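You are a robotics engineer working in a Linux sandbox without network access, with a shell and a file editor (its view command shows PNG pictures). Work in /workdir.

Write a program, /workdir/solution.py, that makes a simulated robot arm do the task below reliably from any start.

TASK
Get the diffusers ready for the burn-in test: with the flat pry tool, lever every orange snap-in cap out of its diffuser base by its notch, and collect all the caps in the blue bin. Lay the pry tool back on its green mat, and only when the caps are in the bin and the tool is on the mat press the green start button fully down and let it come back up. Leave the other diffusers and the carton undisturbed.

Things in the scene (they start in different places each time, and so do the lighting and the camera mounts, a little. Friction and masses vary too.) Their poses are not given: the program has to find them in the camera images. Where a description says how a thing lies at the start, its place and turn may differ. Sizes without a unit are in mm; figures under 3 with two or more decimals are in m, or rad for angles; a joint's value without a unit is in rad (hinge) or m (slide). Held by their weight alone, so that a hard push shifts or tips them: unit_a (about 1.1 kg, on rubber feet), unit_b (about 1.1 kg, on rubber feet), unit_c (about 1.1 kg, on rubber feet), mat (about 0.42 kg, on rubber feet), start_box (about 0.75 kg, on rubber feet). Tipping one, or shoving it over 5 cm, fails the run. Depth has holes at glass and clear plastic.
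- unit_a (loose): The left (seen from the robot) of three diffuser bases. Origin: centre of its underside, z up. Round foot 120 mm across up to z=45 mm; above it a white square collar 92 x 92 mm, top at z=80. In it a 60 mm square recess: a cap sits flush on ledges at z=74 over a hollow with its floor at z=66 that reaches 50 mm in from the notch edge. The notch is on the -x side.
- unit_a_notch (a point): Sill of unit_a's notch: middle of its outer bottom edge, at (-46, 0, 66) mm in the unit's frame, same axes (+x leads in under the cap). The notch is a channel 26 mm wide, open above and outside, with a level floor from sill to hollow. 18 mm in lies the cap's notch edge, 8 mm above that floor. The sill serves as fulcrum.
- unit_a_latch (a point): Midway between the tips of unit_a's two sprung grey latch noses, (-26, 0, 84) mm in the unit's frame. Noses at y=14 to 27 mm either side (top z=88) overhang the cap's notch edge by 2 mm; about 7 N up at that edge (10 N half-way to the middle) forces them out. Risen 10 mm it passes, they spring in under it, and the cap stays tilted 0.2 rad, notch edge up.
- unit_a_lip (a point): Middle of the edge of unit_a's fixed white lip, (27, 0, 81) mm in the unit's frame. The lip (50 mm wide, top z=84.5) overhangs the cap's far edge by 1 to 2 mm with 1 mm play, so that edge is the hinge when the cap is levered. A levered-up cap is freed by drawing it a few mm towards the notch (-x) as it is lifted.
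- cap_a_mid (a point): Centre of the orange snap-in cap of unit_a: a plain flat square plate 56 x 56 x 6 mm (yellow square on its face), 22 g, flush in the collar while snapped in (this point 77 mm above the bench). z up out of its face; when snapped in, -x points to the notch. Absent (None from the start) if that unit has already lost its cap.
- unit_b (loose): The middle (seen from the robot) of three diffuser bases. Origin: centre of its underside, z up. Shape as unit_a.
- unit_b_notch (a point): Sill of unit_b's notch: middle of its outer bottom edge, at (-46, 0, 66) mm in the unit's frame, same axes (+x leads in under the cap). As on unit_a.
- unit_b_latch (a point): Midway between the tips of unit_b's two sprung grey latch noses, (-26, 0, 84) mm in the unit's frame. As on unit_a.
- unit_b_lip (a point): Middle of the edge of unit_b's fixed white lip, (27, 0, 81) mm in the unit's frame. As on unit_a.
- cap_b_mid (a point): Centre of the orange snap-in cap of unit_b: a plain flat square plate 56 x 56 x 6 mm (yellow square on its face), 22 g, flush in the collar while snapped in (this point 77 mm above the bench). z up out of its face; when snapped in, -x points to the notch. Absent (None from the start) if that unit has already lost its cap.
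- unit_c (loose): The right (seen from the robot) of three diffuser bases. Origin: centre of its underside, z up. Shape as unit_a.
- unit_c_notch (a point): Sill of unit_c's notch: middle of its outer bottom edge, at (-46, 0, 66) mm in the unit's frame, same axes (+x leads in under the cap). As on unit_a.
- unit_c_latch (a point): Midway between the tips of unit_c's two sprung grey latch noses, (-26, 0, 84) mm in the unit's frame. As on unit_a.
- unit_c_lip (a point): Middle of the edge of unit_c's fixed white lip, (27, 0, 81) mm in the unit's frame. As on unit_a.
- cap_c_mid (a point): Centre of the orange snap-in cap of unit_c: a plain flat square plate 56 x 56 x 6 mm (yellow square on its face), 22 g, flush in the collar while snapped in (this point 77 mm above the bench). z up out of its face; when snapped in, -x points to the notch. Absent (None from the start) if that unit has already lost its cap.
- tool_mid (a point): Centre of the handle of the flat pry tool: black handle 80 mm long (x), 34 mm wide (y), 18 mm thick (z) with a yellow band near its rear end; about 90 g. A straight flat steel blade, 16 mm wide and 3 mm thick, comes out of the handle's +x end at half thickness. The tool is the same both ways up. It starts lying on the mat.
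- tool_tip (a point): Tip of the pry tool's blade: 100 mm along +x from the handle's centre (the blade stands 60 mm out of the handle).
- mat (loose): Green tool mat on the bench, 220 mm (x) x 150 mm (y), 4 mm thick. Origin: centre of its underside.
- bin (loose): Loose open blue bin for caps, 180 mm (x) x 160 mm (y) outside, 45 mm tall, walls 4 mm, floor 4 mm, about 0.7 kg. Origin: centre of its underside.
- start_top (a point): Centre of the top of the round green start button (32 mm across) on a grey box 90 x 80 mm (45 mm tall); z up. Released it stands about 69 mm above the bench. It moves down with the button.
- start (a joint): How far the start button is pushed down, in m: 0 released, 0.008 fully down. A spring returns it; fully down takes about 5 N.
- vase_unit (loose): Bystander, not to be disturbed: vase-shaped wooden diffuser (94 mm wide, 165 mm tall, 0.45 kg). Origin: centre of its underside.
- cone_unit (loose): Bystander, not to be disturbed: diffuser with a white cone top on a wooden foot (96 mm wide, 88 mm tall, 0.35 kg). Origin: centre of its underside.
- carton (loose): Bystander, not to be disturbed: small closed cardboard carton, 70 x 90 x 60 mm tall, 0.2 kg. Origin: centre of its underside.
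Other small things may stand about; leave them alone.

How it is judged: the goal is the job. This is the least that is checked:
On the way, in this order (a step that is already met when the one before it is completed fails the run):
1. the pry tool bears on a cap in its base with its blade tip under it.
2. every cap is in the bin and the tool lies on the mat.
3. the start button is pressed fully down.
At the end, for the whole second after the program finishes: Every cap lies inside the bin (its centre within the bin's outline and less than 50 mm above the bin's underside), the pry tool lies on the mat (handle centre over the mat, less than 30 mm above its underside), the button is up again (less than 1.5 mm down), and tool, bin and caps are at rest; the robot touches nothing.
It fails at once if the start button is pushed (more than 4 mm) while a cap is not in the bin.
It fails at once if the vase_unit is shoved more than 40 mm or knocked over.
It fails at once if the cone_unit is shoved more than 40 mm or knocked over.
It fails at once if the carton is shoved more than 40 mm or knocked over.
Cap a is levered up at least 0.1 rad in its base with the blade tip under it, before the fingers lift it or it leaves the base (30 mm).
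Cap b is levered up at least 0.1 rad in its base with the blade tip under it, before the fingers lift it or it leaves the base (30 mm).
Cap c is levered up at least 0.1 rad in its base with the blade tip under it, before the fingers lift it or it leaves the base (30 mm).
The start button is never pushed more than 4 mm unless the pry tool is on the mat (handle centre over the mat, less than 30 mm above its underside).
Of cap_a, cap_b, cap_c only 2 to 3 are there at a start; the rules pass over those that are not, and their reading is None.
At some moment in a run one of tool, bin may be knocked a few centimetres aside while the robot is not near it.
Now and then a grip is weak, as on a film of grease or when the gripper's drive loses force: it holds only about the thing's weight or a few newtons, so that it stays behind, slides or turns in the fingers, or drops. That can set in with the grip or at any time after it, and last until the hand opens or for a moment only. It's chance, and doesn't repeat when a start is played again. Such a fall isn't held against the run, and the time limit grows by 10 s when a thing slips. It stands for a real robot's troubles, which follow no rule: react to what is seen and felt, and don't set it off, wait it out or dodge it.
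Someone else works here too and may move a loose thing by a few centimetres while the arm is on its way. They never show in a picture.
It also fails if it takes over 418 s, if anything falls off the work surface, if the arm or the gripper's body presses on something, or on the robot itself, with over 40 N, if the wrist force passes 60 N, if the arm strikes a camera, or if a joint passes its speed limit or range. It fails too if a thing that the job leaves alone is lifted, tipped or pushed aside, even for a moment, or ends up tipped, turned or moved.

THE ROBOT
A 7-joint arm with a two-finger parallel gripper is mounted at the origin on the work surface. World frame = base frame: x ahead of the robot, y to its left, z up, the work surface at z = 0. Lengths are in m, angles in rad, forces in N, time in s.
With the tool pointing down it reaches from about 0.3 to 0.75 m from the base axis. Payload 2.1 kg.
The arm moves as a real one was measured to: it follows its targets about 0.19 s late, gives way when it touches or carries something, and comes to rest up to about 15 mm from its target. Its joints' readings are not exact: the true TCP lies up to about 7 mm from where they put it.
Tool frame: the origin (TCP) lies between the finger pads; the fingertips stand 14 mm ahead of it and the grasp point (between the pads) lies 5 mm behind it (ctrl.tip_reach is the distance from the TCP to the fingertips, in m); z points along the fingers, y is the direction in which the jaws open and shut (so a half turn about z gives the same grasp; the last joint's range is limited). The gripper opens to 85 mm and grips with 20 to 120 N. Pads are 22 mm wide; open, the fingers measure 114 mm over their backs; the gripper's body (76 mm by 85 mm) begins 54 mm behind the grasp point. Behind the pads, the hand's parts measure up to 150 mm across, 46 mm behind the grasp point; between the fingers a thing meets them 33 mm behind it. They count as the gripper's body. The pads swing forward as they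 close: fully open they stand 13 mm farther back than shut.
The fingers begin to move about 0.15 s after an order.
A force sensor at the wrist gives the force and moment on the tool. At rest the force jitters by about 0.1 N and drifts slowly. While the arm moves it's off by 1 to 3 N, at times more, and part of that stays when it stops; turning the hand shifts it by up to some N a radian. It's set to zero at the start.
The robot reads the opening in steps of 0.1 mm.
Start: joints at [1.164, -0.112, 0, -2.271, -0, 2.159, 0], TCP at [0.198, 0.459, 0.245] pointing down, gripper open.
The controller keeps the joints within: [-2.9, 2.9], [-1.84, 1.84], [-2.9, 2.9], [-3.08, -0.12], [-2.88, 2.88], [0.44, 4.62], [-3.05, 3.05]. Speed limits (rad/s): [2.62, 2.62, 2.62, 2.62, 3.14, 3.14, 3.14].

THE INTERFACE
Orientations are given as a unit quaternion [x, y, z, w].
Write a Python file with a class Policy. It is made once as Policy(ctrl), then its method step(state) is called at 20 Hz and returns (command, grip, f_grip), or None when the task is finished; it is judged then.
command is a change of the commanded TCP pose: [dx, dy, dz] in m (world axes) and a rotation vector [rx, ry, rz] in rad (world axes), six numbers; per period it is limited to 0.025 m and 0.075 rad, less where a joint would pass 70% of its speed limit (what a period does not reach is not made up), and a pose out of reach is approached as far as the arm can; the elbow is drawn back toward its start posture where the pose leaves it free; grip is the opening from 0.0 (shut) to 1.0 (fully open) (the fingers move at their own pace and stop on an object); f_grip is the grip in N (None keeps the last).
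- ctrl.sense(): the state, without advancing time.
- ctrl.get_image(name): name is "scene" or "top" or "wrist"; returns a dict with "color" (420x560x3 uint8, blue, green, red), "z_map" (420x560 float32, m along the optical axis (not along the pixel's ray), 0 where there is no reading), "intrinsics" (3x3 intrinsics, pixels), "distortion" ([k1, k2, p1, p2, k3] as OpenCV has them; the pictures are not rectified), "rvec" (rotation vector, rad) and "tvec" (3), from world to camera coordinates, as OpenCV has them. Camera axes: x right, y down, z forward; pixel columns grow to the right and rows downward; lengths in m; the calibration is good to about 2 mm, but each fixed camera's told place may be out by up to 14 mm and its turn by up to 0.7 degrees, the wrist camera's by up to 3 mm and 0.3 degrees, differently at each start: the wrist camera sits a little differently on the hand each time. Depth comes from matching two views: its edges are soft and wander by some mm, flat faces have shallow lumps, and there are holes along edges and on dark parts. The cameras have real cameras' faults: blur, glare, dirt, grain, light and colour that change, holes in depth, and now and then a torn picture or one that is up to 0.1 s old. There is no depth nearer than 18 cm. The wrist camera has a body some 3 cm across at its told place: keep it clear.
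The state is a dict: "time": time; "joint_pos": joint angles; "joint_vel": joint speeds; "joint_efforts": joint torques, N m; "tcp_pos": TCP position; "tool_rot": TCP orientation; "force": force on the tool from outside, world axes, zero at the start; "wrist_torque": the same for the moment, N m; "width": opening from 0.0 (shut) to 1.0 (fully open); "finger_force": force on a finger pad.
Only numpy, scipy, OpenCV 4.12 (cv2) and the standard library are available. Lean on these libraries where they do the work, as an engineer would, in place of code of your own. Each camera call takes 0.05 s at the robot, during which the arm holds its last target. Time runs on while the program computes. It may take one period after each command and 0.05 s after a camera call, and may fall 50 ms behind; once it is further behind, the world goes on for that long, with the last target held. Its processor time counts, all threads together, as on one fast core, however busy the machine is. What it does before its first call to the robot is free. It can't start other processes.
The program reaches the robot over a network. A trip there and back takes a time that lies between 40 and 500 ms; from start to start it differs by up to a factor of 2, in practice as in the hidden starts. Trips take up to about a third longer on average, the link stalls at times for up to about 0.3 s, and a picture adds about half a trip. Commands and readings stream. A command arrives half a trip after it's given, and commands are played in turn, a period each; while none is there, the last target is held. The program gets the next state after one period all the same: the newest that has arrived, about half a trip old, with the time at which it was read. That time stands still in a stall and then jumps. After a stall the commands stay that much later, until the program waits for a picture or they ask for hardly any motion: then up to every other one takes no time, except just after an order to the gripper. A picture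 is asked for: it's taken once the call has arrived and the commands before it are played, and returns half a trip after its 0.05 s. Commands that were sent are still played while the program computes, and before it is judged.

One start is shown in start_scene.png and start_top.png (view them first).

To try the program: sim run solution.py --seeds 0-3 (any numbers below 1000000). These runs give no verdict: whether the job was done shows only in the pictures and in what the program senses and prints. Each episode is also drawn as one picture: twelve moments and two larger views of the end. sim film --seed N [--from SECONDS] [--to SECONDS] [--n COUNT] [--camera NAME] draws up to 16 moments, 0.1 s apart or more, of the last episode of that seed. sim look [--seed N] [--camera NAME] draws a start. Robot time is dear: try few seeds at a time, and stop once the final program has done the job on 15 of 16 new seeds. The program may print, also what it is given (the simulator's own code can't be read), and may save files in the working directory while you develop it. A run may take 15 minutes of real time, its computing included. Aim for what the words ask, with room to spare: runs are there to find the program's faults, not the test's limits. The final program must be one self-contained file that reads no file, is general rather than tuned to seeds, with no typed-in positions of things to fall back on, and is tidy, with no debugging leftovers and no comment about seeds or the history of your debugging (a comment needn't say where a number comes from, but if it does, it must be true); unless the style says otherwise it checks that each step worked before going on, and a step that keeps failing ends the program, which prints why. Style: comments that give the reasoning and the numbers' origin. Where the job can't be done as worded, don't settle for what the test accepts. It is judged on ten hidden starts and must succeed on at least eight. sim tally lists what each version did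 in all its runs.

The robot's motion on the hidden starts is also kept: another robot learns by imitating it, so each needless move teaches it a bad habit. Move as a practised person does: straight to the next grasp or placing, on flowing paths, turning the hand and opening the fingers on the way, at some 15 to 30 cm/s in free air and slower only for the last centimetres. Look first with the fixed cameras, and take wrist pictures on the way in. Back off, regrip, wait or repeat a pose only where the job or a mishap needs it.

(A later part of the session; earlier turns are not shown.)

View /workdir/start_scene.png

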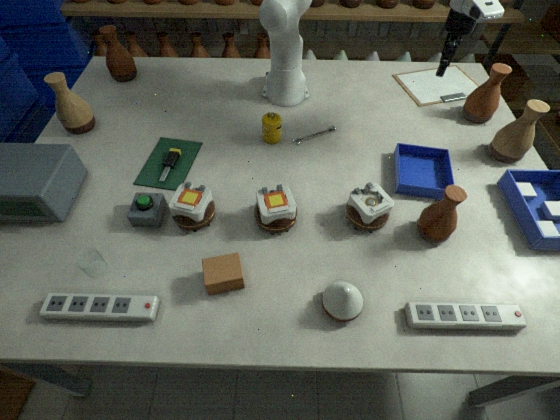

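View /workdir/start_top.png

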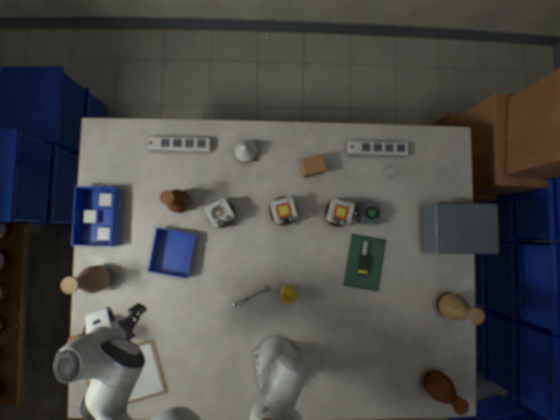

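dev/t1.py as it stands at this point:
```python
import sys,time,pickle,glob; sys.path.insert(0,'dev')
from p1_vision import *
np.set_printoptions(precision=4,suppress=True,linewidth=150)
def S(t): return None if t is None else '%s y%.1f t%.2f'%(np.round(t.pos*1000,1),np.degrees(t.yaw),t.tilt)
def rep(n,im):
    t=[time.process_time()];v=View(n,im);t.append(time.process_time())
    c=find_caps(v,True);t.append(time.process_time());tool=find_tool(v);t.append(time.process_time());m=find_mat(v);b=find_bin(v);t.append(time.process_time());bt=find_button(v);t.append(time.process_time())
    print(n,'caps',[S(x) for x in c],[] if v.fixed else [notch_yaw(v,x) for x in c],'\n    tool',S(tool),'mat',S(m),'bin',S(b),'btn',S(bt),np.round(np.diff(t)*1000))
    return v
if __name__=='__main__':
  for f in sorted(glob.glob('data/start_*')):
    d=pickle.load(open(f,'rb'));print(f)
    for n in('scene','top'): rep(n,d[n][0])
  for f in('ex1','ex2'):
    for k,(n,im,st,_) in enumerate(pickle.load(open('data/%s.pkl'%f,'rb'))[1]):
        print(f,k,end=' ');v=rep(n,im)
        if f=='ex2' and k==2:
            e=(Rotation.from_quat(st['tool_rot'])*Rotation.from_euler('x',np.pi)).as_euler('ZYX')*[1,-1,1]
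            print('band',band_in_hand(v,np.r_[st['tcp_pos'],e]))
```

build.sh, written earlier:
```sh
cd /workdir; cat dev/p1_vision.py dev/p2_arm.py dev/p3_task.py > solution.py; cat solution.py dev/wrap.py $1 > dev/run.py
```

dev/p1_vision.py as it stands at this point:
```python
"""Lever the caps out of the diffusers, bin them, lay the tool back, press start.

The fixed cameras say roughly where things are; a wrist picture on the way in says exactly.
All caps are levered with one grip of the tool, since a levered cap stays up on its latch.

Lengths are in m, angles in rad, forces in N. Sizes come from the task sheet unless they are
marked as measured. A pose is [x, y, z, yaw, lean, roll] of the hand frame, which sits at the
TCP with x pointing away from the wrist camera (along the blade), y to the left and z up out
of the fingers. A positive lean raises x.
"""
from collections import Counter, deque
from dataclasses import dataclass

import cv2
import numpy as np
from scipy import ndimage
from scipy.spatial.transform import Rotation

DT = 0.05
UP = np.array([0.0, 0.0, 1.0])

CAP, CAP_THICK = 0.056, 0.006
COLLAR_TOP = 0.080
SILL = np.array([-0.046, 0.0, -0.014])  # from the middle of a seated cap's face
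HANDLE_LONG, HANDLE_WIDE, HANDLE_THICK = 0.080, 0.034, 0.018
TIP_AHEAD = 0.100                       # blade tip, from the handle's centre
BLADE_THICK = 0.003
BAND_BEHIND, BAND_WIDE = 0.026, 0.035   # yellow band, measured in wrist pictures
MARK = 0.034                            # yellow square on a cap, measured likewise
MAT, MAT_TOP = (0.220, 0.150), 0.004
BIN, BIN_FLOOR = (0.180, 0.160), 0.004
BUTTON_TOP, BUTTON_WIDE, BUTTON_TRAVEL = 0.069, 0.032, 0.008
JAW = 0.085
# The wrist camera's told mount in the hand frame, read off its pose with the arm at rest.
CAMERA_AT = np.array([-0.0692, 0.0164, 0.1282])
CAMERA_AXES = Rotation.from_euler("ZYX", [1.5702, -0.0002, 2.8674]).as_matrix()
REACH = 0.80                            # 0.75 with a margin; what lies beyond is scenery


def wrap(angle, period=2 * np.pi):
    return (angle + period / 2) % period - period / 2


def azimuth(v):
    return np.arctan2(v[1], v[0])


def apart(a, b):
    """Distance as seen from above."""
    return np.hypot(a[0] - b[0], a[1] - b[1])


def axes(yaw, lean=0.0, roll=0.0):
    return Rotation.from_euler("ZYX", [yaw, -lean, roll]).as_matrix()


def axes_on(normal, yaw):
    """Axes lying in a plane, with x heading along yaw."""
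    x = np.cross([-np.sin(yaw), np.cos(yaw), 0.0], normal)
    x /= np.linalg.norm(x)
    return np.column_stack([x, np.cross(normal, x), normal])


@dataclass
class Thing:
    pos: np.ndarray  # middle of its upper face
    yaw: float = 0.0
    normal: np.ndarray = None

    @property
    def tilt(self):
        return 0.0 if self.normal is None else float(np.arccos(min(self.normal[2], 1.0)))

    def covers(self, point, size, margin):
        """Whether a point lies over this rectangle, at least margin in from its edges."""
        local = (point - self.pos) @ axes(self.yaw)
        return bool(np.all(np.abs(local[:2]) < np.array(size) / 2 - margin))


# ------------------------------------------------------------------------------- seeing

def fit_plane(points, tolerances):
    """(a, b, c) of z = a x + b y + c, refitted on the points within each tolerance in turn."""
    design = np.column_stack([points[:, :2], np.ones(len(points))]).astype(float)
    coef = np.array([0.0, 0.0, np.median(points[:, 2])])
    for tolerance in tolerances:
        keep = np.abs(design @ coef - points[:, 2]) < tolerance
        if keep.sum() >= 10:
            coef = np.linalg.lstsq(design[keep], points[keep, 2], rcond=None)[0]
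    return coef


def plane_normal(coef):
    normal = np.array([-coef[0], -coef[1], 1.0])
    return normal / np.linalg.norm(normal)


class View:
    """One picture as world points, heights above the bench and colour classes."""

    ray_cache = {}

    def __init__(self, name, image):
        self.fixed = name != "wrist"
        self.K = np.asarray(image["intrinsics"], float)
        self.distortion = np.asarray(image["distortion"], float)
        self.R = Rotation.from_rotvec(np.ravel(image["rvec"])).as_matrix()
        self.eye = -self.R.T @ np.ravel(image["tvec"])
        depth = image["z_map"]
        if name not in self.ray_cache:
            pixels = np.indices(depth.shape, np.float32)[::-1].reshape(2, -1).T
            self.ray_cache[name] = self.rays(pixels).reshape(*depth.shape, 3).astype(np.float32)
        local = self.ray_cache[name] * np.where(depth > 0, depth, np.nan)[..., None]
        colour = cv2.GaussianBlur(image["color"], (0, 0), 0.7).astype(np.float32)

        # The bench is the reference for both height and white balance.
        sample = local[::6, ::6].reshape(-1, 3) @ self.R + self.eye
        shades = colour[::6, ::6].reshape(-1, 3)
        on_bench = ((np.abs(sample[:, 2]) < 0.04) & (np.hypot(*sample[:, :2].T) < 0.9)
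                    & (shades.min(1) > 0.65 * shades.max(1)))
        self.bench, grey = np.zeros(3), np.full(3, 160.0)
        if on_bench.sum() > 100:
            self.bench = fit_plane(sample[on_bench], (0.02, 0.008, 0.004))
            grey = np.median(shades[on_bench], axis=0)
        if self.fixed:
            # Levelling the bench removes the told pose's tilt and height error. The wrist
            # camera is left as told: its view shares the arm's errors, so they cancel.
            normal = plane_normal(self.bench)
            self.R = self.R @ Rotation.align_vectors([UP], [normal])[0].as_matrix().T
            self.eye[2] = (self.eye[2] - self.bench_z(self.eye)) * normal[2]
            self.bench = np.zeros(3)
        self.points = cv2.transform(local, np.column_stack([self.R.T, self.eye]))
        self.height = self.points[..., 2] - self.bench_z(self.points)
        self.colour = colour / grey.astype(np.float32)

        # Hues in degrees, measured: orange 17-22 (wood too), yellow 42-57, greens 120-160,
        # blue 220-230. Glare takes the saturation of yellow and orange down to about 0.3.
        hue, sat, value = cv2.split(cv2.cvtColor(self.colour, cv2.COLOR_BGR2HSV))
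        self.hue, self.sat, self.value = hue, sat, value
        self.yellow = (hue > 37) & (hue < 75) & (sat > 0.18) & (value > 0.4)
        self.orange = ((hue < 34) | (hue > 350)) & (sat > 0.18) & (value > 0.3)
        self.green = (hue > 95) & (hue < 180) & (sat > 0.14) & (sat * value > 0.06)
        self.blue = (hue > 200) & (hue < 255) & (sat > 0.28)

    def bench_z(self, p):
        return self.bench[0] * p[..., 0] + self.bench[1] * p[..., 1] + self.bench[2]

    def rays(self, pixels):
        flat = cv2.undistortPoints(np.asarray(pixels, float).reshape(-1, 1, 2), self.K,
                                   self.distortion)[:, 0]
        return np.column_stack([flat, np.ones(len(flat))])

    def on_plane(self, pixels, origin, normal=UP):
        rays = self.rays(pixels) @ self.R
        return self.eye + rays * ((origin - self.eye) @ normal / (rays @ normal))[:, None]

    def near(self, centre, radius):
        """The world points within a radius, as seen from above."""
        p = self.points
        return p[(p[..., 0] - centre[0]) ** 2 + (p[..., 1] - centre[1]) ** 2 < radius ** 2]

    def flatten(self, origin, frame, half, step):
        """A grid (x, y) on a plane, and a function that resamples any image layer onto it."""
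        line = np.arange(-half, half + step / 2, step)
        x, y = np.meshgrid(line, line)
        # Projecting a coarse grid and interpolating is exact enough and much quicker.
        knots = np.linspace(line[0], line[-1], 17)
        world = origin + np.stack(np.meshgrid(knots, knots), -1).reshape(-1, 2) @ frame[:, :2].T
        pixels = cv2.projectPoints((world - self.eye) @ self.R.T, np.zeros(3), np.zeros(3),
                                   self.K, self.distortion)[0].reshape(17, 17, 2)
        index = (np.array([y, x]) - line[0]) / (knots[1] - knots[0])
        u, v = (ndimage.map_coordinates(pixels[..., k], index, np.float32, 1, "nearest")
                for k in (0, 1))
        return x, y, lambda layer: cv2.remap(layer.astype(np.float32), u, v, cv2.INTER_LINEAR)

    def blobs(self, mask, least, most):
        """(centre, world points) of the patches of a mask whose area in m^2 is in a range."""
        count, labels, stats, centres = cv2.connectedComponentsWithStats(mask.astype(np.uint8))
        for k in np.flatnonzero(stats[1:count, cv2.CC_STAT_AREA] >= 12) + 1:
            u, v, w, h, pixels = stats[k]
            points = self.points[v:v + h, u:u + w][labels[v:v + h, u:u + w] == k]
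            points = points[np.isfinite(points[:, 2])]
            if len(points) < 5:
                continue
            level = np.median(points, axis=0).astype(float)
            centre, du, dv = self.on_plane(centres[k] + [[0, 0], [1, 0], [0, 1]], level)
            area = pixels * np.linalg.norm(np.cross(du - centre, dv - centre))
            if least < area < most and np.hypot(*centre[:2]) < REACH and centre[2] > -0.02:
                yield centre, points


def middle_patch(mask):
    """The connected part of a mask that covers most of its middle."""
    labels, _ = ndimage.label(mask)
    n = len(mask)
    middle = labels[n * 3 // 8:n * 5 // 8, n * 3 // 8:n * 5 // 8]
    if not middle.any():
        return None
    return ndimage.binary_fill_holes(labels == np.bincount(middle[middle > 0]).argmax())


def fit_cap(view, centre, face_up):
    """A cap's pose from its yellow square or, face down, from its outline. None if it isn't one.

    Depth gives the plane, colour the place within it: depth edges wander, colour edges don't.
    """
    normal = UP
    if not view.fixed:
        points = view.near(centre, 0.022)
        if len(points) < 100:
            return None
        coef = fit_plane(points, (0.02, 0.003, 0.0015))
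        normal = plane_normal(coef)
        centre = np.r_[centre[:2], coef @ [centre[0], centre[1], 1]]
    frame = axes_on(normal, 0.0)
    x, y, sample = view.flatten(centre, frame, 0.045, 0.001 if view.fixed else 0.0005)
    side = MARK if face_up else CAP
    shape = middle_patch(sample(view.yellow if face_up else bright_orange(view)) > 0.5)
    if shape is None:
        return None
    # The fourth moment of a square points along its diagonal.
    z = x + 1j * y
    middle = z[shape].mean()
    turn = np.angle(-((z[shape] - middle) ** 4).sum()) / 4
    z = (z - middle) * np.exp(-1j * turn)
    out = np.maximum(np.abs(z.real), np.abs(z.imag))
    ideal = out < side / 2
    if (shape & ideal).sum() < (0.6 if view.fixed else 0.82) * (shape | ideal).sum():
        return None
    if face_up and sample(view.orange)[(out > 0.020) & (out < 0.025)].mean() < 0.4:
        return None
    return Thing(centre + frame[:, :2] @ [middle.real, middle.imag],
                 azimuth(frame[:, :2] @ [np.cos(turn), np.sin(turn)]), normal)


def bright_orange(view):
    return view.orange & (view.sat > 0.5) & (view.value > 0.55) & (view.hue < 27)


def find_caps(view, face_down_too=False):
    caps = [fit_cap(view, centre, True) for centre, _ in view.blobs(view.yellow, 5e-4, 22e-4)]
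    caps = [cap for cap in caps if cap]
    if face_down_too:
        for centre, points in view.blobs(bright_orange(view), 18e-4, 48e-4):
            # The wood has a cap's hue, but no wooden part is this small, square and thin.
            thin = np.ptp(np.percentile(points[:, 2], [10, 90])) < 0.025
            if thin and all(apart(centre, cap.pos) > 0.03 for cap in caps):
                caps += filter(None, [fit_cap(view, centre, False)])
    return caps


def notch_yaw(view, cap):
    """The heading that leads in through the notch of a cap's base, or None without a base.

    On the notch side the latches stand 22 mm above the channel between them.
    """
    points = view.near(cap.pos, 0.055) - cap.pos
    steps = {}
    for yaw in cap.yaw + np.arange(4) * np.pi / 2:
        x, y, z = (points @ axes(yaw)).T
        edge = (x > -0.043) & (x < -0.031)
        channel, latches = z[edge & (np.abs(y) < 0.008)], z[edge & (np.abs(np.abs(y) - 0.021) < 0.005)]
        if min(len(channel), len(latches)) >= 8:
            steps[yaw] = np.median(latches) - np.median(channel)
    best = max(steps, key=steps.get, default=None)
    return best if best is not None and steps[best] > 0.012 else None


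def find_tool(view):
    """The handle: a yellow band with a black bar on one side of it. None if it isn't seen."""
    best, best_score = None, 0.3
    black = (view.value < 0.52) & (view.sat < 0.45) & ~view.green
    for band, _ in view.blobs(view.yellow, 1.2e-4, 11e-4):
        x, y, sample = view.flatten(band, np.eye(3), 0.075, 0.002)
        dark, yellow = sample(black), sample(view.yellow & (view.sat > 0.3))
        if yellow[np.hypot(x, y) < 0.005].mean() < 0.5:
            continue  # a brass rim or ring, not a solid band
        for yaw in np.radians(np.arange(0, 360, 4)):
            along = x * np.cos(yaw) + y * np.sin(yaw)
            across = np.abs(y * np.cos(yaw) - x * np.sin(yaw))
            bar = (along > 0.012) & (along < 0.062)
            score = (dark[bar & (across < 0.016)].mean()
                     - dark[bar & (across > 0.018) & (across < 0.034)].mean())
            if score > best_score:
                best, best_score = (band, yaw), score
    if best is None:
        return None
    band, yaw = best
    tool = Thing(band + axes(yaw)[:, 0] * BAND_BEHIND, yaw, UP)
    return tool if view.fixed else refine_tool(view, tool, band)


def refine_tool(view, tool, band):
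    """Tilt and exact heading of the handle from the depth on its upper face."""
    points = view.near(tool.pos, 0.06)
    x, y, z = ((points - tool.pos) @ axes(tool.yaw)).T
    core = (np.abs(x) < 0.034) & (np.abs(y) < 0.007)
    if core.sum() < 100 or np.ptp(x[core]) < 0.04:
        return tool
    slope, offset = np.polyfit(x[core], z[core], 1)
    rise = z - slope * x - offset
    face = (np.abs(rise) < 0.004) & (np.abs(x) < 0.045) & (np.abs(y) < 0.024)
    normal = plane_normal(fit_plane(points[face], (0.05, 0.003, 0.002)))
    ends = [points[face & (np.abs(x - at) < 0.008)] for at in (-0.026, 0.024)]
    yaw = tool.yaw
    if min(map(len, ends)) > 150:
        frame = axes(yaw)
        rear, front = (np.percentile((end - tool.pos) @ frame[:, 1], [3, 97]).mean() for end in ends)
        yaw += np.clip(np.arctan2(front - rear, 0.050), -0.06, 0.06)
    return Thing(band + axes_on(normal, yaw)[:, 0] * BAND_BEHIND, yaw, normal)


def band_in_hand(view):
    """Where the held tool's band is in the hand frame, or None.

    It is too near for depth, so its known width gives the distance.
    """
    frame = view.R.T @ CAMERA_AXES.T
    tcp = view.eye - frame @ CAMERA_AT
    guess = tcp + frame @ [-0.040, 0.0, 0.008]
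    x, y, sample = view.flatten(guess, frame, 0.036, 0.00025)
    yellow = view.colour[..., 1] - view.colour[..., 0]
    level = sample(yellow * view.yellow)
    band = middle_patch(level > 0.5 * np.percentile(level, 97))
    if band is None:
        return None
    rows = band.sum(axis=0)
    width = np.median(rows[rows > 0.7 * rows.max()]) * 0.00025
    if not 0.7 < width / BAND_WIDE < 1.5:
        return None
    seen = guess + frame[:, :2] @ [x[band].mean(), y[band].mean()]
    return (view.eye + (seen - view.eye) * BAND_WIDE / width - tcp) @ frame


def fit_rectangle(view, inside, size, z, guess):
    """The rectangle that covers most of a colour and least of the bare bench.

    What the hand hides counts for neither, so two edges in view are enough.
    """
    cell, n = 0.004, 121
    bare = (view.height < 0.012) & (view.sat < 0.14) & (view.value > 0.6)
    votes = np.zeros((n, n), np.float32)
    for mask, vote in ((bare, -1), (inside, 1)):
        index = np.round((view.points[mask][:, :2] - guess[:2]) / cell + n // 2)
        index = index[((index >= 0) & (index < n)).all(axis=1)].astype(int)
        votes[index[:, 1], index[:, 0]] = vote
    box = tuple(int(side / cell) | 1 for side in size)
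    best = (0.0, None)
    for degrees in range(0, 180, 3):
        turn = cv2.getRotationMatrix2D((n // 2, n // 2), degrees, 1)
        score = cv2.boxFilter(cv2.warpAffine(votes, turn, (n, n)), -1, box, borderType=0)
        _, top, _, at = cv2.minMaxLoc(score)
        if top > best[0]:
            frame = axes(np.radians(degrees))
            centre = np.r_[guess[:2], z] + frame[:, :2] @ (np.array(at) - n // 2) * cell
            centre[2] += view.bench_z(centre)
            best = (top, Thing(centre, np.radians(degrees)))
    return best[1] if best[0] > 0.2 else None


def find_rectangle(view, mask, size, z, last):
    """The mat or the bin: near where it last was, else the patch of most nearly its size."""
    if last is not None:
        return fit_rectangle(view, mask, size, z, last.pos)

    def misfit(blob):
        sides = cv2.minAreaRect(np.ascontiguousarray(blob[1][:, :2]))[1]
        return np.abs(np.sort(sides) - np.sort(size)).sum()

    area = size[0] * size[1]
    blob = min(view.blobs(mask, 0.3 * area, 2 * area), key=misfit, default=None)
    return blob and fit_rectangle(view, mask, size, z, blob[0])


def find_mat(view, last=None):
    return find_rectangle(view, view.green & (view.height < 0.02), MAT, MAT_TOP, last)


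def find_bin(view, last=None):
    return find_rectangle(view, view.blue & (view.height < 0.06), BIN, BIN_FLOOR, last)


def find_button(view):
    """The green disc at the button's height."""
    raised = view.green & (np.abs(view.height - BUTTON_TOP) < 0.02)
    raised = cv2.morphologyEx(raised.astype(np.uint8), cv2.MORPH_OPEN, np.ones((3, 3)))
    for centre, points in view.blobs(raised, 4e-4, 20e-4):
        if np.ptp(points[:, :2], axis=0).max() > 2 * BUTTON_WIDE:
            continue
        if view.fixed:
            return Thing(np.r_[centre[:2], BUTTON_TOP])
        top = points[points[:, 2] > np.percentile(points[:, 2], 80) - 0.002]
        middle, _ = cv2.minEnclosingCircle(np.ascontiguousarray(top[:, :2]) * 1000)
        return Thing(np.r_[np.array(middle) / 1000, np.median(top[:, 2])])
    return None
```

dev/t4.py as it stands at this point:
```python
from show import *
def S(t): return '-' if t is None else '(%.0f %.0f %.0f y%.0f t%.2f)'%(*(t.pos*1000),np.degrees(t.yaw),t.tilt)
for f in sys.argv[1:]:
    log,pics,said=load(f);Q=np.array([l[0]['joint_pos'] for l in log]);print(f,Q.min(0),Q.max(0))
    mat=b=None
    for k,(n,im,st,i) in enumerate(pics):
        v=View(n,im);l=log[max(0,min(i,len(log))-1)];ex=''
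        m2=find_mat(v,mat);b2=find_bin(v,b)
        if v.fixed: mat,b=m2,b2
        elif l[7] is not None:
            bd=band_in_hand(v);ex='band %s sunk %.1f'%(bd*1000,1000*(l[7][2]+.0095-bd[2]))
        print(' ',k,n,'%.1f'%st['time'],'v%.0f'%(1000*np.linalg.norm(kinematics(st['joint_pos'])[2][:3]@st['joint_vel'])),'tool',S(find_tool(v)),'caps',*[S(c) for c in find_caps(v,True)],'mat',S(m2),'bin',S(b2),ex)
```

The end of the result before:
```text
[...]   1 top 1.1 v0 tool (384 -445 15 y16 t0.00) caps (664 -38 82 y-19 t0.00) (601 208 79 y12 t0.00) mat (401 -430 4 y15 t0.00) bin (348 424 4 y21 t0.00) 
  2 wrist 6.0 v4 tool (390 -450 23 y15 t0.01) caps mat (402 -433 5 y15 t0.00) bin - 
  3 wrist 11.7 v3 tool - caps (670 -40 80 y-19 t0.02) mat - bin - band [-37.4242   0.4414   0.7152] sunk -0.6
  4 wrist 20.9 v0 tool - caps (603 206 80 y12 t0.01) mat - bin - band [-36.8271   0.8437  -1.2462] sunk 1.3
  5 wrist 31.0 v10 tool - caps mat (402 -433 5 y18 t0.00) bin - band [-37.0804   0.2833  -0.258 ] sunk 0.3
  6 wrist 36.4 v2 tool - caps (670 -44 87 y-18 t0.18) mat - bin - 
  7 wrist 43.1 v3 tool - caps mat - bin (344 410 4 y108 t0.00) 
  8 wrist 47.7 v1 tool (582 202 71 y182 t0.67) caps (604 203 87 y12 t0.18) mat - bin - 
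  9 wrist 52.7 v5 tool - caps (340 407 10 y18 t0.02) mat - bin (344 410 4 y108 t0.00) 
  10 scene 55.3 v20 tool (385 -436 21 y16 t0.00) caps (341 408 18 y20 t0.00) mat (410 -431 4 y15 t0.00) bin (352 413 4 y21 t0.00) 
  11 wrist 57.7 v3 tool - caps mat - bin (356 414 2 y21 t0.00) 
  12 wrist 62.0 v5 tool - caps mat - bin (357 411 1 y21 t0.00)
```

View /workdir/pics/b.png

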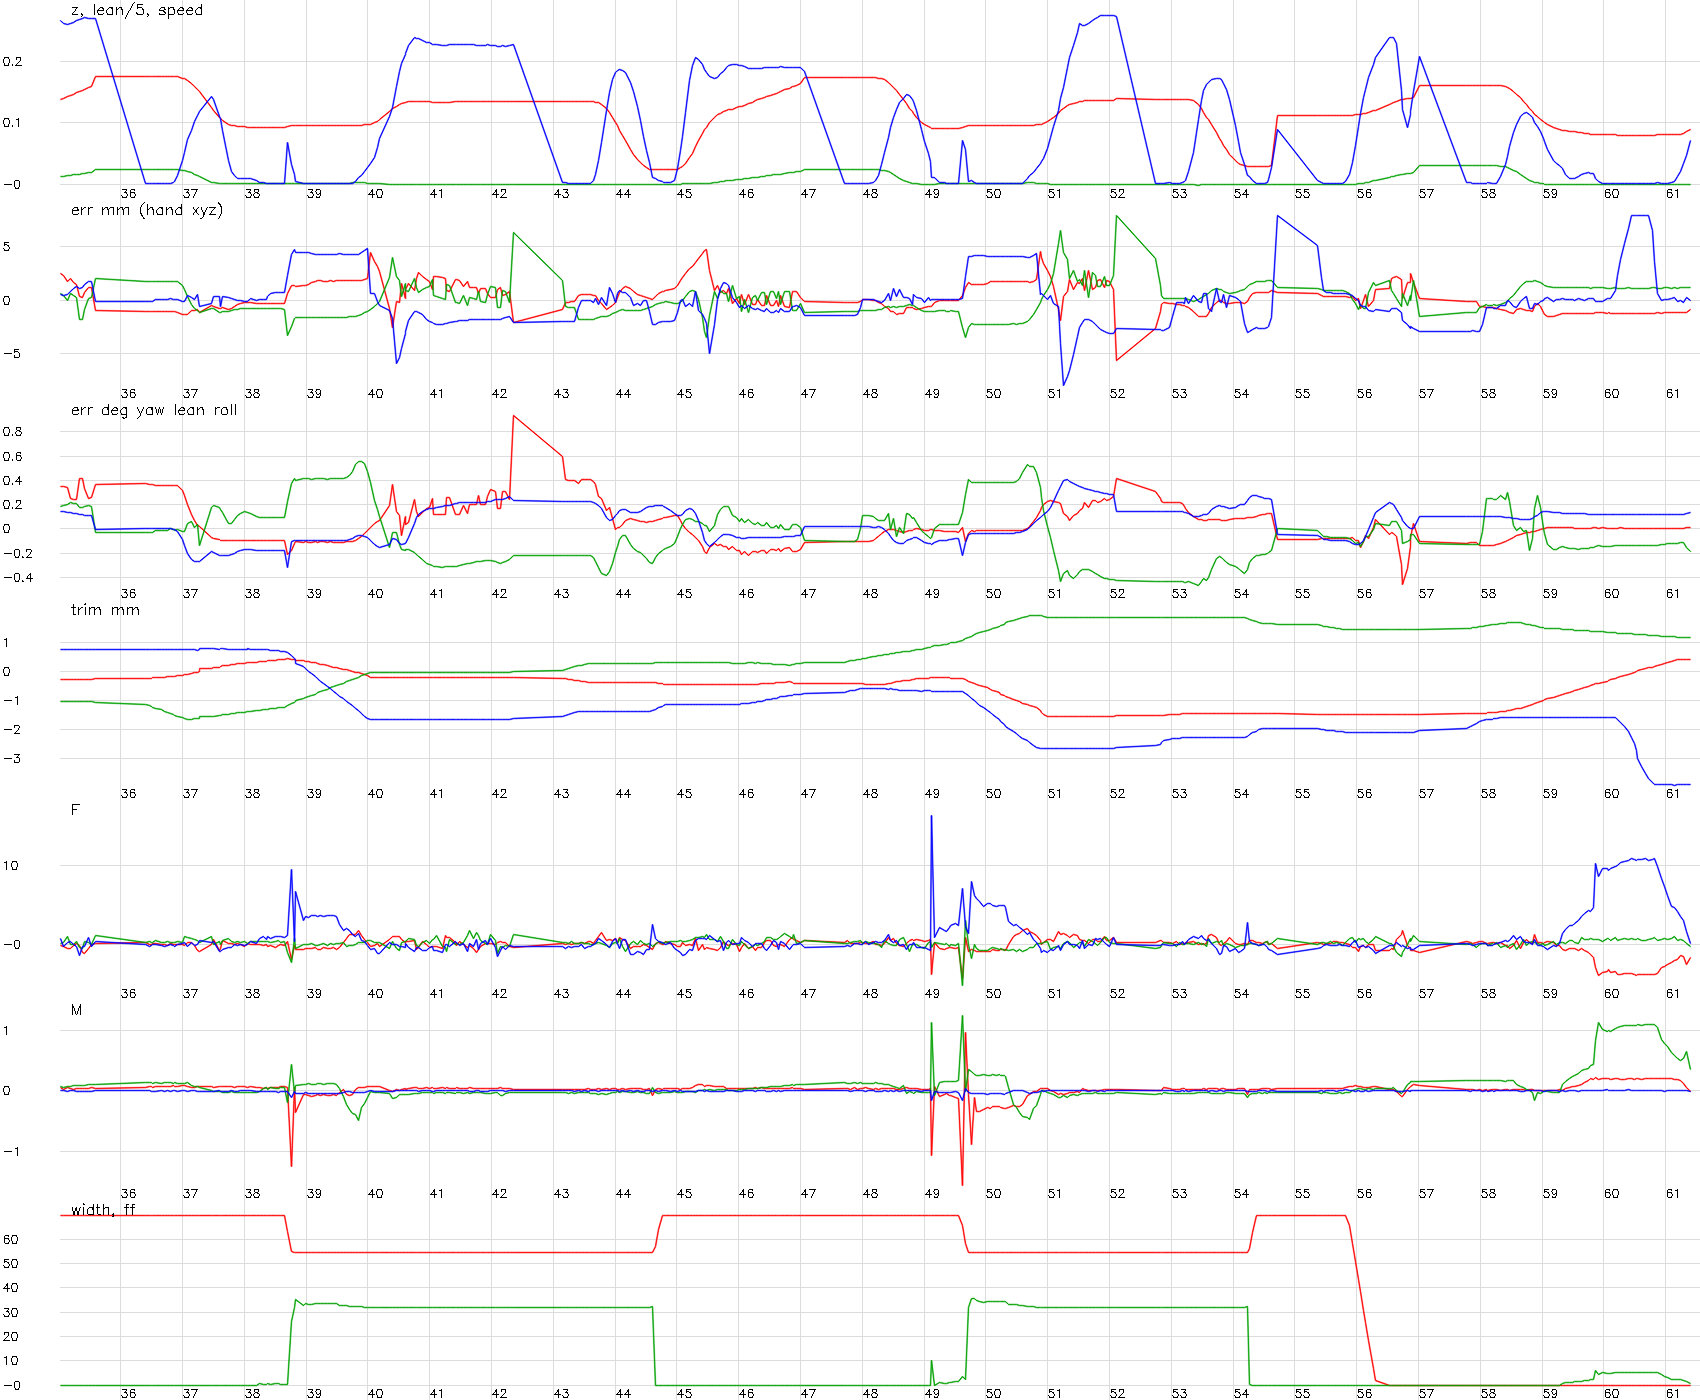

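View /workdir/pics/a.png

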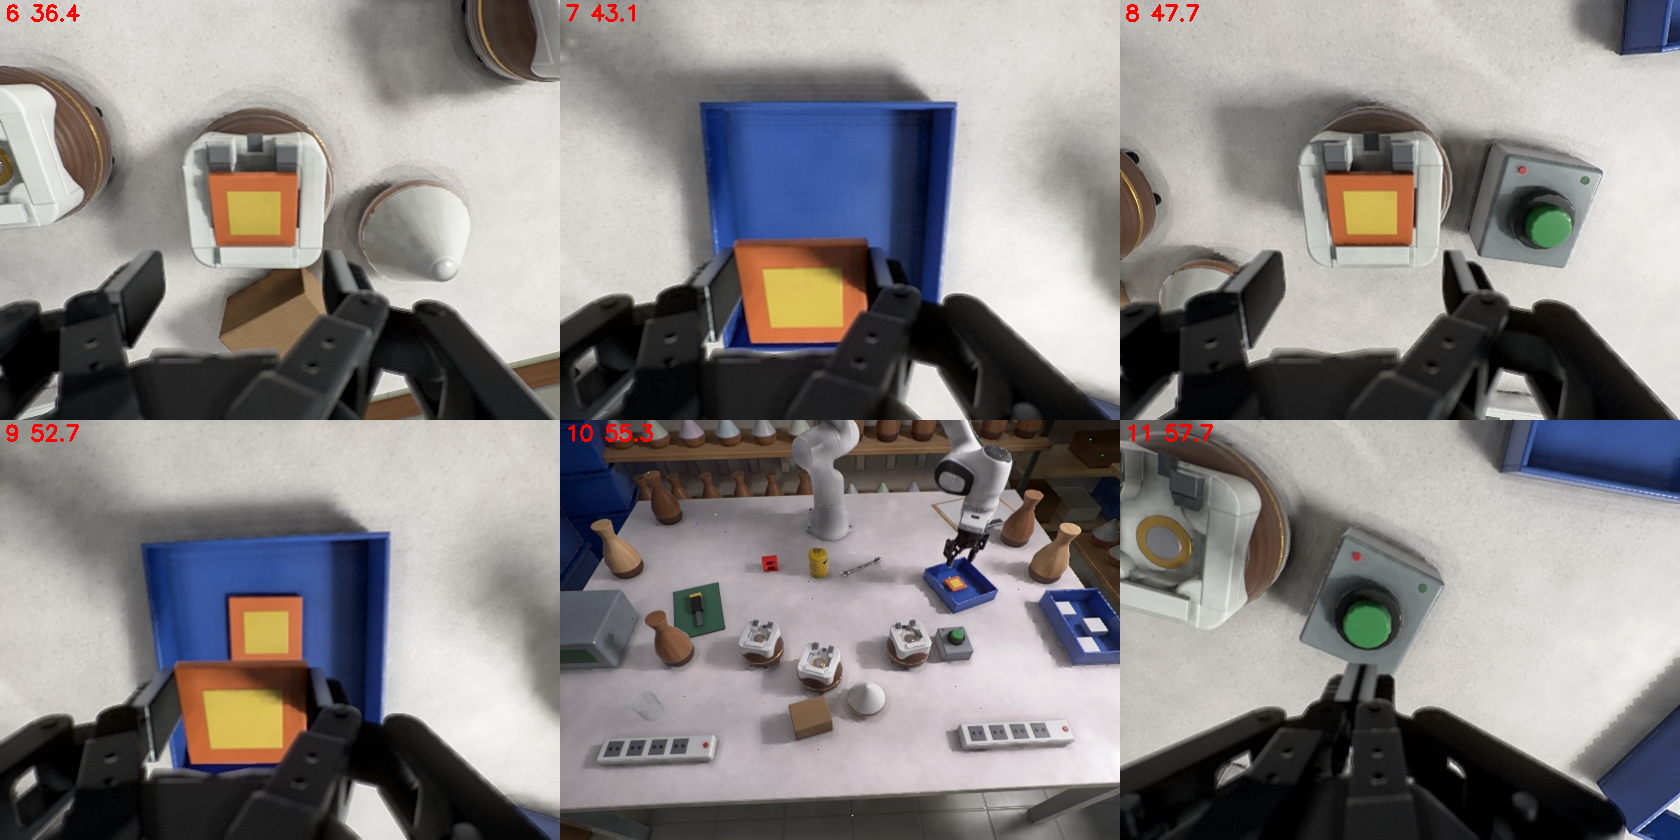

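```bash
cd /workdir; python3 - <<'E'
s=open('dev/p1_vision.py').read()
a=s.index('def find_tool(view)');b=s.index('def find_mat(')
s=s[:a]+'''def find_tool(view):
    """The handle: a yellow band with a black bar on one side of it. None if it isn't seen."""
    best, best_score = None, 0.3
    black = (view.value < 0.52) & (view.sat < 0.45) & ~view.green
    for band, _ in view.blobs(view.yellow, 1.2e-4, 11e-4):
        x, y, sample = view.flatten(band, np.eye(3), 0.075, 0.002)
        dark, yellow = sample(black), sample(view.yellow & (view.sat > 0.3))
        radius = np.hypot(x, y)
        if yellow[radius < 0.005].mean() < 0.5 or yellow[radius < 0.016].mean() > 0.85:
            continue  # too thin, like a brass rim, or too broad, like a cap's square
        for yaw in np.radians(np.arange(0, 360, 4)):
            along = x * np.cos(yaw) + y * np.sin(yaw)
            across = np.abs(y * np.cos(yaw) - x * np.sin(yaw))
            bar = (along > 0.012) & (along < 0.062)
            score = (dark[bar & (across < 0.016)].mean()
                     - dark[bar & (across > 0.018) & (across < 0.034)].mean())
            if score > best_score and dark[bar & (along < 0.03) & (across < 0.007)].mean() > 0.6:
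                best, best_score = (band, yaw), score
    if best is None:
        return None
    band, yaw = best
    normal = UP
    if not view.fixed:
        yaw, normal = handle_face(view, band, yaw)
    if normal[2] < 0.7:
        return None
    return Thing(band + axes_on(normal, yaw)[:, 0] * BAND_BEHIND, yaw, normal)


def handle_face(view, band, yaw):
    """Exact heading and the normal of the handle's upper face, where depth shows enough of it."""
    points = view.near(band, 0.075)
    x, y, z = ((points - band) @ axes(yaw)).T
    core = (x > -0.008) & (x < 0.060) & (np.abs(y) < 0.007)
    if core.sum() < 100 or np.ptp(x[core]) < 0.04:
        return yaw, UP
    rise = z - np.polyval(np.polyfit(x[core], z[core], 1), x)
    face = (np.abs(rise) < 0.004) & (x > -0.015) & (x < 0.068) & (np.abs(y) < 0.024)
    if face.sum() < 100:
        return yaw, UP
    ends = [y[face & (np.abs(x - at) < 0.008)] for at in (0.0, 0.050)]
    if min(map(len, ends)) > 150:
        rear, front = (np.percentile(end, [3, 97]).mean() for end in ends)
        yaw += np.clip((front - rear) / 0.050, -0.06, 0.06)
    return yaw, plane_normal(fit_plane(points[face], (0.05, 0.003, 0.002)))


def band_in_hand(view):
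    """Where the held tool's band is in the hand frame, or None.

    It is too near for depth, so its known width gives the distance.
    """
    frame = view.R.T @ CAMERA_AXES.T
    tcp = view.eye - frame @ CAMERA_AT
    guess = tcp + frame @ [-0.038, 0.0, 0.002]
    x, y, sample = view.flatten(guess, frame, 0.036, 0.0003)
    blue, green, red = cv2.split(view.colour)
    level = sample(np.minimum(green, red) - blue)
    band = middle_patch(level > max(0.08, 0.4 * np.percentile(level[np.abs(y) < 0.015], 95)))
    if band is None:
        return None
    # The sides are taken where the colour changes fastest, which shading doesn't shift.
    middle = np.array([x[band].mean(), y[band].mean()])
    across = level[:, np.abs(x[0] - middle[0]) < 0.003].mean(axis=1)
    slope = ndimage.gaussian_filter1d(across, 2, order=1)
    sides = []
    for sign, extreme in ((1, y[band].min()), (-1, y[band].max())):
        steep = np.maximum(sign * slope * (np.abs(y[:, 0] - extreme) < 0.003), 0) ** 2 + 1e-12
        sides.append(np.average(y[:, 0], weights=steep))
    scale = BAND_WIDE / max(sides[1] - sides[0], 1e-3)
    if not 0.65 < scale < 1.4:
        return None
    seen = guess + frame[:, :2] @ [middle[0], np.mean(sides)]
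    return (view.eye + (seen - view.eye) * scale - tcp) @ frame


def fit_rectangle(view, inside, size, z, guess):
    """The rectangle that covers most of a colour and least bare bench, with any walls on its edge.

    What the hand hides counts for nothing, so two edges in view are enough.
    """
    cell, n = 0.004, 121

    def chart(mask):
        index = np.round((view.points[mask][:, :2] - guess[:2]) / cell + n // 2)
        index = index[((index >= 0) & (index < n)).all(axis=1)].astype(int)
        cells = np.zeros((n, n), np.float32)
        cells[index[:, 1], index[:, 0]] = 1
        return cells

    covered = cv2.morphologyEx(chart(inside), cv2.MORPH_CLOSE, np.ones((2, 2)), anchor=(0, 0))
    bare = chart((view.height < 0.012) & (view.sat < 0.14) & (view.value > 0.4))
    votes, walls = covered - bare * (1 - covered), chart(inside & (view.height > 0.025))
    outer = tuple(int(side / cell) | 1 for side in size)
    inner = tuple(side - 4 for side in outer)
    best, best_score = None, 0.5 if view.fixed else 0.2
    for degrees in range(0, 180, 3):
        turn = cv2.getRotationMatrix2D((n // 2, n // 2), degrees, 1)
        score = (cv2.boxFilter(cv2.warpAffine(votes, turn, (n, n)), -1, outer, borderType=0)
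                 - cv2.boxFilter(cv2.warpAffine(walls, turn, (n, n)), -1, inner, borderType=0))
        _, top, _, at = cv2.minMaxLoc(score)
        if top > best_score:
            yaw = np.radians(degrees)
            centre = np.r_[guess[:2], z] + axes(yaw)[:, :2] @ (np.array(at) - n // 2) * cell
            best, best_score = Thing(centre + UP * view.bench_z(centre), yaw), top
    fit_rectangle.score=best_score
    return best


def find_rectangle(view, mask, size, z, last):
    """The mat or the bin: near where it last was, else the patch of most nearly its size."""
    if last is not None:
        return fit_rectangle(view, mask, size, z, last.pos)

    def misfit(blob):
        sides = cv2.minAreaRect(np.ascontiguousarray(blob[1][:, :2]))[1]
        return np.abs(np.sort(sides) - np.sort(size)).sum()

    area = size[0] * size[1]
    blob = min(view.blobs(mask, 0.3 * area, 2 * area), key=misfit, default=None)
    return blob and fit_rectangle(view, mask, size, z, blob[0])


'''+s[b:]
s=s.replace("cv2.morphologyEx(chart(inside), cv2.MORPH_CLOSE, np.ones((2, 2)), anchor=(0, 0))","cv2.morphologyEx(chart(inside), cv2.MORPH_CLOSE, np.ones((3, 3)))")
open('dev/p1_vision.py','w').write(s)
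s=open('dev/t4.py').read()
s=s.replace("m2=find_mat(v,mat);b2=find_bin(v,b)","m2=find_mat(v,mat);s1=fit_rectangle.score;b2=find_bin(v,b);s2=fit_rectangle.score").replace("S(m2),'bin',S(b2)","S(m2),'%.2f'%s1,'bin',S(b2),'%.2f'%s2")
open('dev/t4.py','w').write(s)
E
sh dev/build.sh; python3 dev/t4.py 8049 8051 8055 8054; python3 dev/t1.py | grep -o "^ex[12] [0-9]*\|tool [^m]*" | tr '\n' ' ' | fold -w 200
```

```text
8049 [-0.6466 -0.4446 -0.5947 -2.7083 -0.3991  2.159  -1.1294] [ 1.164   0.7228  0.3596 -1.4956  0.2316  3.3057  0.8036]
  0 scene 0.3 v0 tool (411 -428 19 y12 t0.00) caps (582 -236 79 y-31 t0.00) (683 44 81 y-6 t0.00) mat (431 -401 4 y12 t0.00) 0.83 bin (386 334 4 y177 t0.00) 0.93 
  1 top 0.9 v0 tool (400 -417 19 y12 t0.00) caps (671 55 81 y-9 t0.00) (572 -226 78 y-35 t0.00) mat (417 -392 4 y12 t0.00) 0.80 bin (371 351 4 y177 t0.00) 0.97 
  2 wrist 5.7 v4 tool (407 -430 27 y9 t0.01) caps mat (423 -403 9 y12 t0.00) 0.68 bin - 0.20 
  3 wrist 10.6 v1 tool - caps (577 -235 84 y-32 t0.02) mat (423 -403 10 y12 t0.00) 0.58 bin - 0.20 band [-37.7613  -1.4994   1.0936] sunk 0.2
  4 wrist 19.7 v1 tool - caps (680 46 85 y-8 t0.01) mat - 0.20 bin - 0.20 band [-37.1707  -1.7702  -1.0876] sunk 2.3
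  5 wrist 29.2 v10 tool - caps mat (423 -403 9 y12 t0.00) 0.51 bin - 0.20 band [-37.5835  -1.633    0.7474] sunk 0.5
  6 wrist 33.7 v1 tool - caps (578 -238 91 y-32 t0.17) mat (423 -403 11 y12 t0.00) 0.46 bin - 0.20 
  7 wrist 39.9 v31 tool - caps mat - 0.20 bin (386 338 7 y177 t0.00) 0.72 
  8 wrist 46.5 v1 tool - caps (681 43 91 y-8 t0.17) mat - 0.20 bin - 0.20 
  9 wrist 52.7 v9 tool - caps mat - 0.20 bin (342 412 7 y177 t0.00) 0.30 
  10 scene 55.4 v13 tool (408 -403 21 y12 t0.00) caps (335 400 16 y5 t0.00) mat (435 -401 4 y12 t0.00) 0.82 bin (339 407 4 y0 t0.00) 0.59 
  11 wrist 59.5 v6 tool - caps mat (424 -407 11 y12 t0.00) 0.32 bin - 0.20 
  12 wrist 63.7 v6 tool - caps mat (424 -407 11 y12 t0.00) 0.36 bin - 0.20 
8051 [-0.5737 -0.4205 -0.6648 -2.8434 -0.6415  2.1587 -1.0924] [ 1.164   0.7474  0.3643 -1.4488  0.233   3.3279  1.008 ]
  0 scene 0.3 v0 tool (322 -341 21 y4 t0.00) caps (578 267 81 y15 t0.00) (572 -214 80 y-26 t0.00) (624 34 81 y-14 t0.00) mat (335 -346 4 y6 t0.00) 0.73 bin (372 337 4 y15 t0.00) 0.91 
  1 wrist 4.9 v4 tool (326 -346 26 y7 t0.01) caps mat (339 -354 9 y6 t0.00) 0.69 bin - 0.20 
  2 wrist 9.9 v0 tool - caps (577 -219 86 y-27 t0.02) mat (339 -354 12 y6 t0.00) 0.50 bin - 0.20 band [-36.5895   0.6541  -3.0561] sunk 2.4
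  3 wrist 18.4 v2 tool - caps (629 30 86 y-14 t0.01) (578 -217 91 y-26 t0.16) mat - 0.20 bin - 0.20 band [-36.4672   0.6515  -3.1214] sunk 2.4
  4 wrist 26.9 v7 tool - caps (629 33 91 y-14 t0.15) (583 265 86 y15 t0.01) mat - 0.20 bin - 0.20 band [-36.4179   0.7654  -3.1258] sunk 2.4
  5 wrist 37.2 v10 tool - caps mat (339 -354 9 y6 t0.00) 0.41 bin - 0.20 band [-36.7829   0.5968  -1.8098] sunk 1.1
  6 wrist 41.9 v2 tool - caps (578 -221 91 y-27 t0.18) mat - 0.20 bin - 0.20 
  7 wrist 48.2 v12 tool - caps mat - 0.20 bin (397 324 9 y18 t0.00) 0.53 
  8 wrist 52.7 v1 tool - caps (631 29 91 y-14 t0.17) mat - 0.20 bin - 0.20 
  9 wrist 58.4 v2 tool - caps (364 348 15 y20 t0.02) mat - 0.20 bin (362 367 8 y18 t0.00) 0.74 
  10 wrist 62.4 v0 tool - caps (586 264 91 y14 t0.18) mat - 0.20 bin (366 368 8 y18 t0.00) 0.21 
  11 wrist 67.5 v4 tool - caps (360 368 21 y14 t0.01) mat - 0.20 bin (362 367 9 y18 t0.00) 0.54 
  12 scene 70.1 v16 tool (311 -351 19 y4 t0.00) caps (342 364 18 y26 t0.00) mat (335 -346 4 y9 t0.00) 0.73 bin (357 370 4 y18 t0.00) 0.64 
  13 wrist 74.1 v6 tool - caps mat - 0.20 bin - 0.20 
  14 wrist 79.4 v5 tool - caps mat - 0.20 bin - 0.20 
8055 [-0.5153 -0.4342 -0.5691 -2.7126 -0.2054  2.159  -1.0033] [ 1.164   0.7008  0.3613 -1.5143  0.2186  3.2939  0.    ]
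  0 scene 0.3 v0 tool (426 -328 19 y12 t0.00) caps (618 -182 80 y-18 t0.00) (635 252 79 y24 t0.00) mat (450 -328 4 y9 t0.00) 0.77 bin (395 409 4 y171 t0.00) 0.88 
  1 top 0.8 v0 tool (434 -330 18 y12 t0.00) caps (644 247 81 y14 t0.00) (625 -184 83 y-14 t0.00) mat (455 -331 4 y6 t0.00) 0.74 bin (403 404 4 y171 t0.00) 0.92 
  2 wrist 5.1 v3 tool (428 -333 26 y12 t0.02) caps mat (451 -336 9 y6 t0.00) 0.66 bin - 0.20 
  3 wrist 9.8 v1 tool - caps (621 -187 84 y-15 t0.00) mat (455 -335 10 y9 t0.00) 0.60 bin - 0.20 band [-37.6368   0.4985   2.2012] sunk -1.3
  4 wrist 18.8 v1 tool - caps (641 246 84 y24 t0.01) mat - 0.20 bin - 0.20 band [-37.1566   0.5207   0.8646] sunk 0.1
  5 wrist 28.7 v16 tool - caps mat (451 -336 9 y9 t0.00) 0.43 bin - 0.20 band [-37.6596   0.5563   2.3514] sunk -1.4
  6 wrist 33.0 v1 tool - caps (621 -190 91 y-16 t0.18) mat (451 -336 12 y6 t0.00) 0.35 bin - 0.20 
  7 wrist 39.0 v21 tool - caps mat - 0.20 bin - 0.20 
  8 wrist 43.5 v2 tool - caps (643 244 91 y24 t0.18) mat - 0.20 bin - 0.20 
  9 wrist 48.9 v1 tool - caps (357 475 14 y2 t0.02) mat - 0.20 bin (368 494 8 y171 t0.00) 0.46 
  10 scene 51.3 v24 tool (427 -332 18 y8 t0.00) caps (351 492 13 y-4 t0.00) mat (450 -328 4 y9 t0.00) 0.75 bin (362 503 4 y171 t0.00) 0.62 
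  11 wrist 53.5 v3 tool - caps mat - 0.20 bin (368 494 6 y171 t0.00) 0.45 
  12 wrist 58.6 v21 tool - caps mat - 0.20 bin (368 490 6 y171 t0.00) 0.44 
8054 [-0.6785 -0.4516 -0.6162 -2.7166 -0.3903  2.159  -1.2836] [ 1.164   0.6303  0.287  -1.6608  0.2325  3.315   0.7485]
  0 scene 0.4 v1 tool (396 -444 24 y16 t0.00) caps (600 205 83 y12 t0.00) (667 -39 81 y-19 t0.00) mat (406 -432 4 y15 t0.00) 0.78 bin (347 415 4 y24 t0.00) 0.87 
  1 top 1.1 v0 tool (384 -445 15 y16 t0.00) caps (664 -38 82 y-19 t0.00) (601 208 79 y12 t0.00) mat (401 -430 4 y15 t0.00) 0.78 bin (348 424 4 y21 t0.00) 0.81 
  2 wrist 6.0 v4 tool (390 -450 23 y15 t0.01) caps mat (402 -433 5 y15 t0.00) 0.71 bin - 0.20 
  3 wrist 11.7 v3 tool - caps (670 -40 80 y-19 t0.02) mat - 0.20 bin - 0.20 band [-37.3465   0.3362   0.6557] sunk -0.6
  4 wrist 20.9 v0 tool - caps (603 206 80 y12 t0.01) mat - 0.20 bin - 0.20 band [-37.0078   0.3519  -0.4794] sunk 0.6
  5 wrist 31.0 v10 tool - caps mat (402 -433 5 y18 t0.00) 0.46 bin - 0.20 band [-37.5819   0.418    1.8512] sunk -1.8
  6 wrist 36.4 v2 tool - caps (670 -44 87 y-18 t0.18) mat - 0.20 bin - 0.20 
  7 wrist 43.1 v3 tool - caps mat - 0.20 bin (351 417 4 y21 t0.00) 0.63 
  8 wrist 47.7 v1 tool - caps (604 203 87 y12 t0.18) mat - 0.20 bin - 0.20 
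  9 wrist 52.7 v5 tool - caps (340 407 10 y18 t0.02) mat - 0.20 bin (355 418 4 y21 t0.00) 0.49 
  10 scene 55.3 v20 tool (385 -436 21 y16 t0.00) caps (341 408 18 y20 t0.00) mat (410 -431 4 y15 t0.00) 0.75 bin (351 417 4 y21 t0.00) 0.67 
  11 wrist 57.7 v3 tool - caps mat - 0.20 bin - 0.20 
  12 wrist 62.0 v5 tool - caps mat - 0.20 bin - 0.20 
tool [ 425.8 -327.8   19.5] y12.0 t0.00  tool [ 433.2 -331.2   16.7] y12.0 t0.00  tool [ 410.5 -427.6   18.9] y12.0 t0.00  tool [ 401.4 -416.5   20.3] y12.0 t0.00  tool [ 321.6 -341.3   21. ] y4.0 t0.
00  tool [ 331.1 -344.5   12.4] y4.0 t0.00  tool [ 387.  -323.6   18.8] y20.0 t0.00  tool [ 401.1 -317.1   11.5] y24.0 t0.00  tool [ 395.7 -444.1   23.7] y16.0 t0.00  tool [ 383.7 -444.7   14.3] y16.0
 t0.00  tool [ 390.5 -410.4   17.7] y4.0 t0.00  tool [ 381.3 -407.9   20.3] y4.0 t0.00  ex1 0 tool [559.5 156.   44.1] y196.0 t0.41  ex1 1 tool [564.8 156.   40.2] y204.0 t0.57  ex1 2 tool [ 406.5 -42
8.9   26.7] y9.6 t0.01  ex1 3 tool [ 406.5 -429.1   26.7] y9.5 t0.01  ex1 4 tool [ 410.7 -430.3   13.8] y12.0 t0.03  ex1 5 tool None  ex1 6 tool None  ex1 7 tool [ 408.5 -424.6   26.9] y7.8 t0.02  ex1
 8 tool None  ex1 9 tool None  ex1 10 tool None  ex1 11 tool [ 411.3 -422.7   17.4] y8.0 t0.00  ex2 0 tool [ 406.8 -429.6   26.7] y8.8 t0.01  ex2 1 tool None  ex2 2 tool None  
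Traceback (most recent call last):
  File "/workdir/dev/t1.py", line 19, in <module>
    print('band',band_in_hand(v,np.r_[st['tcp_pos'],e]))
                 ~~~~~~~~~~~~^^^^^^^^^^^^^^^^^^^^^^^^^^
TypeError: band_in_hand() takes 1 positional argument but 2 were given
```

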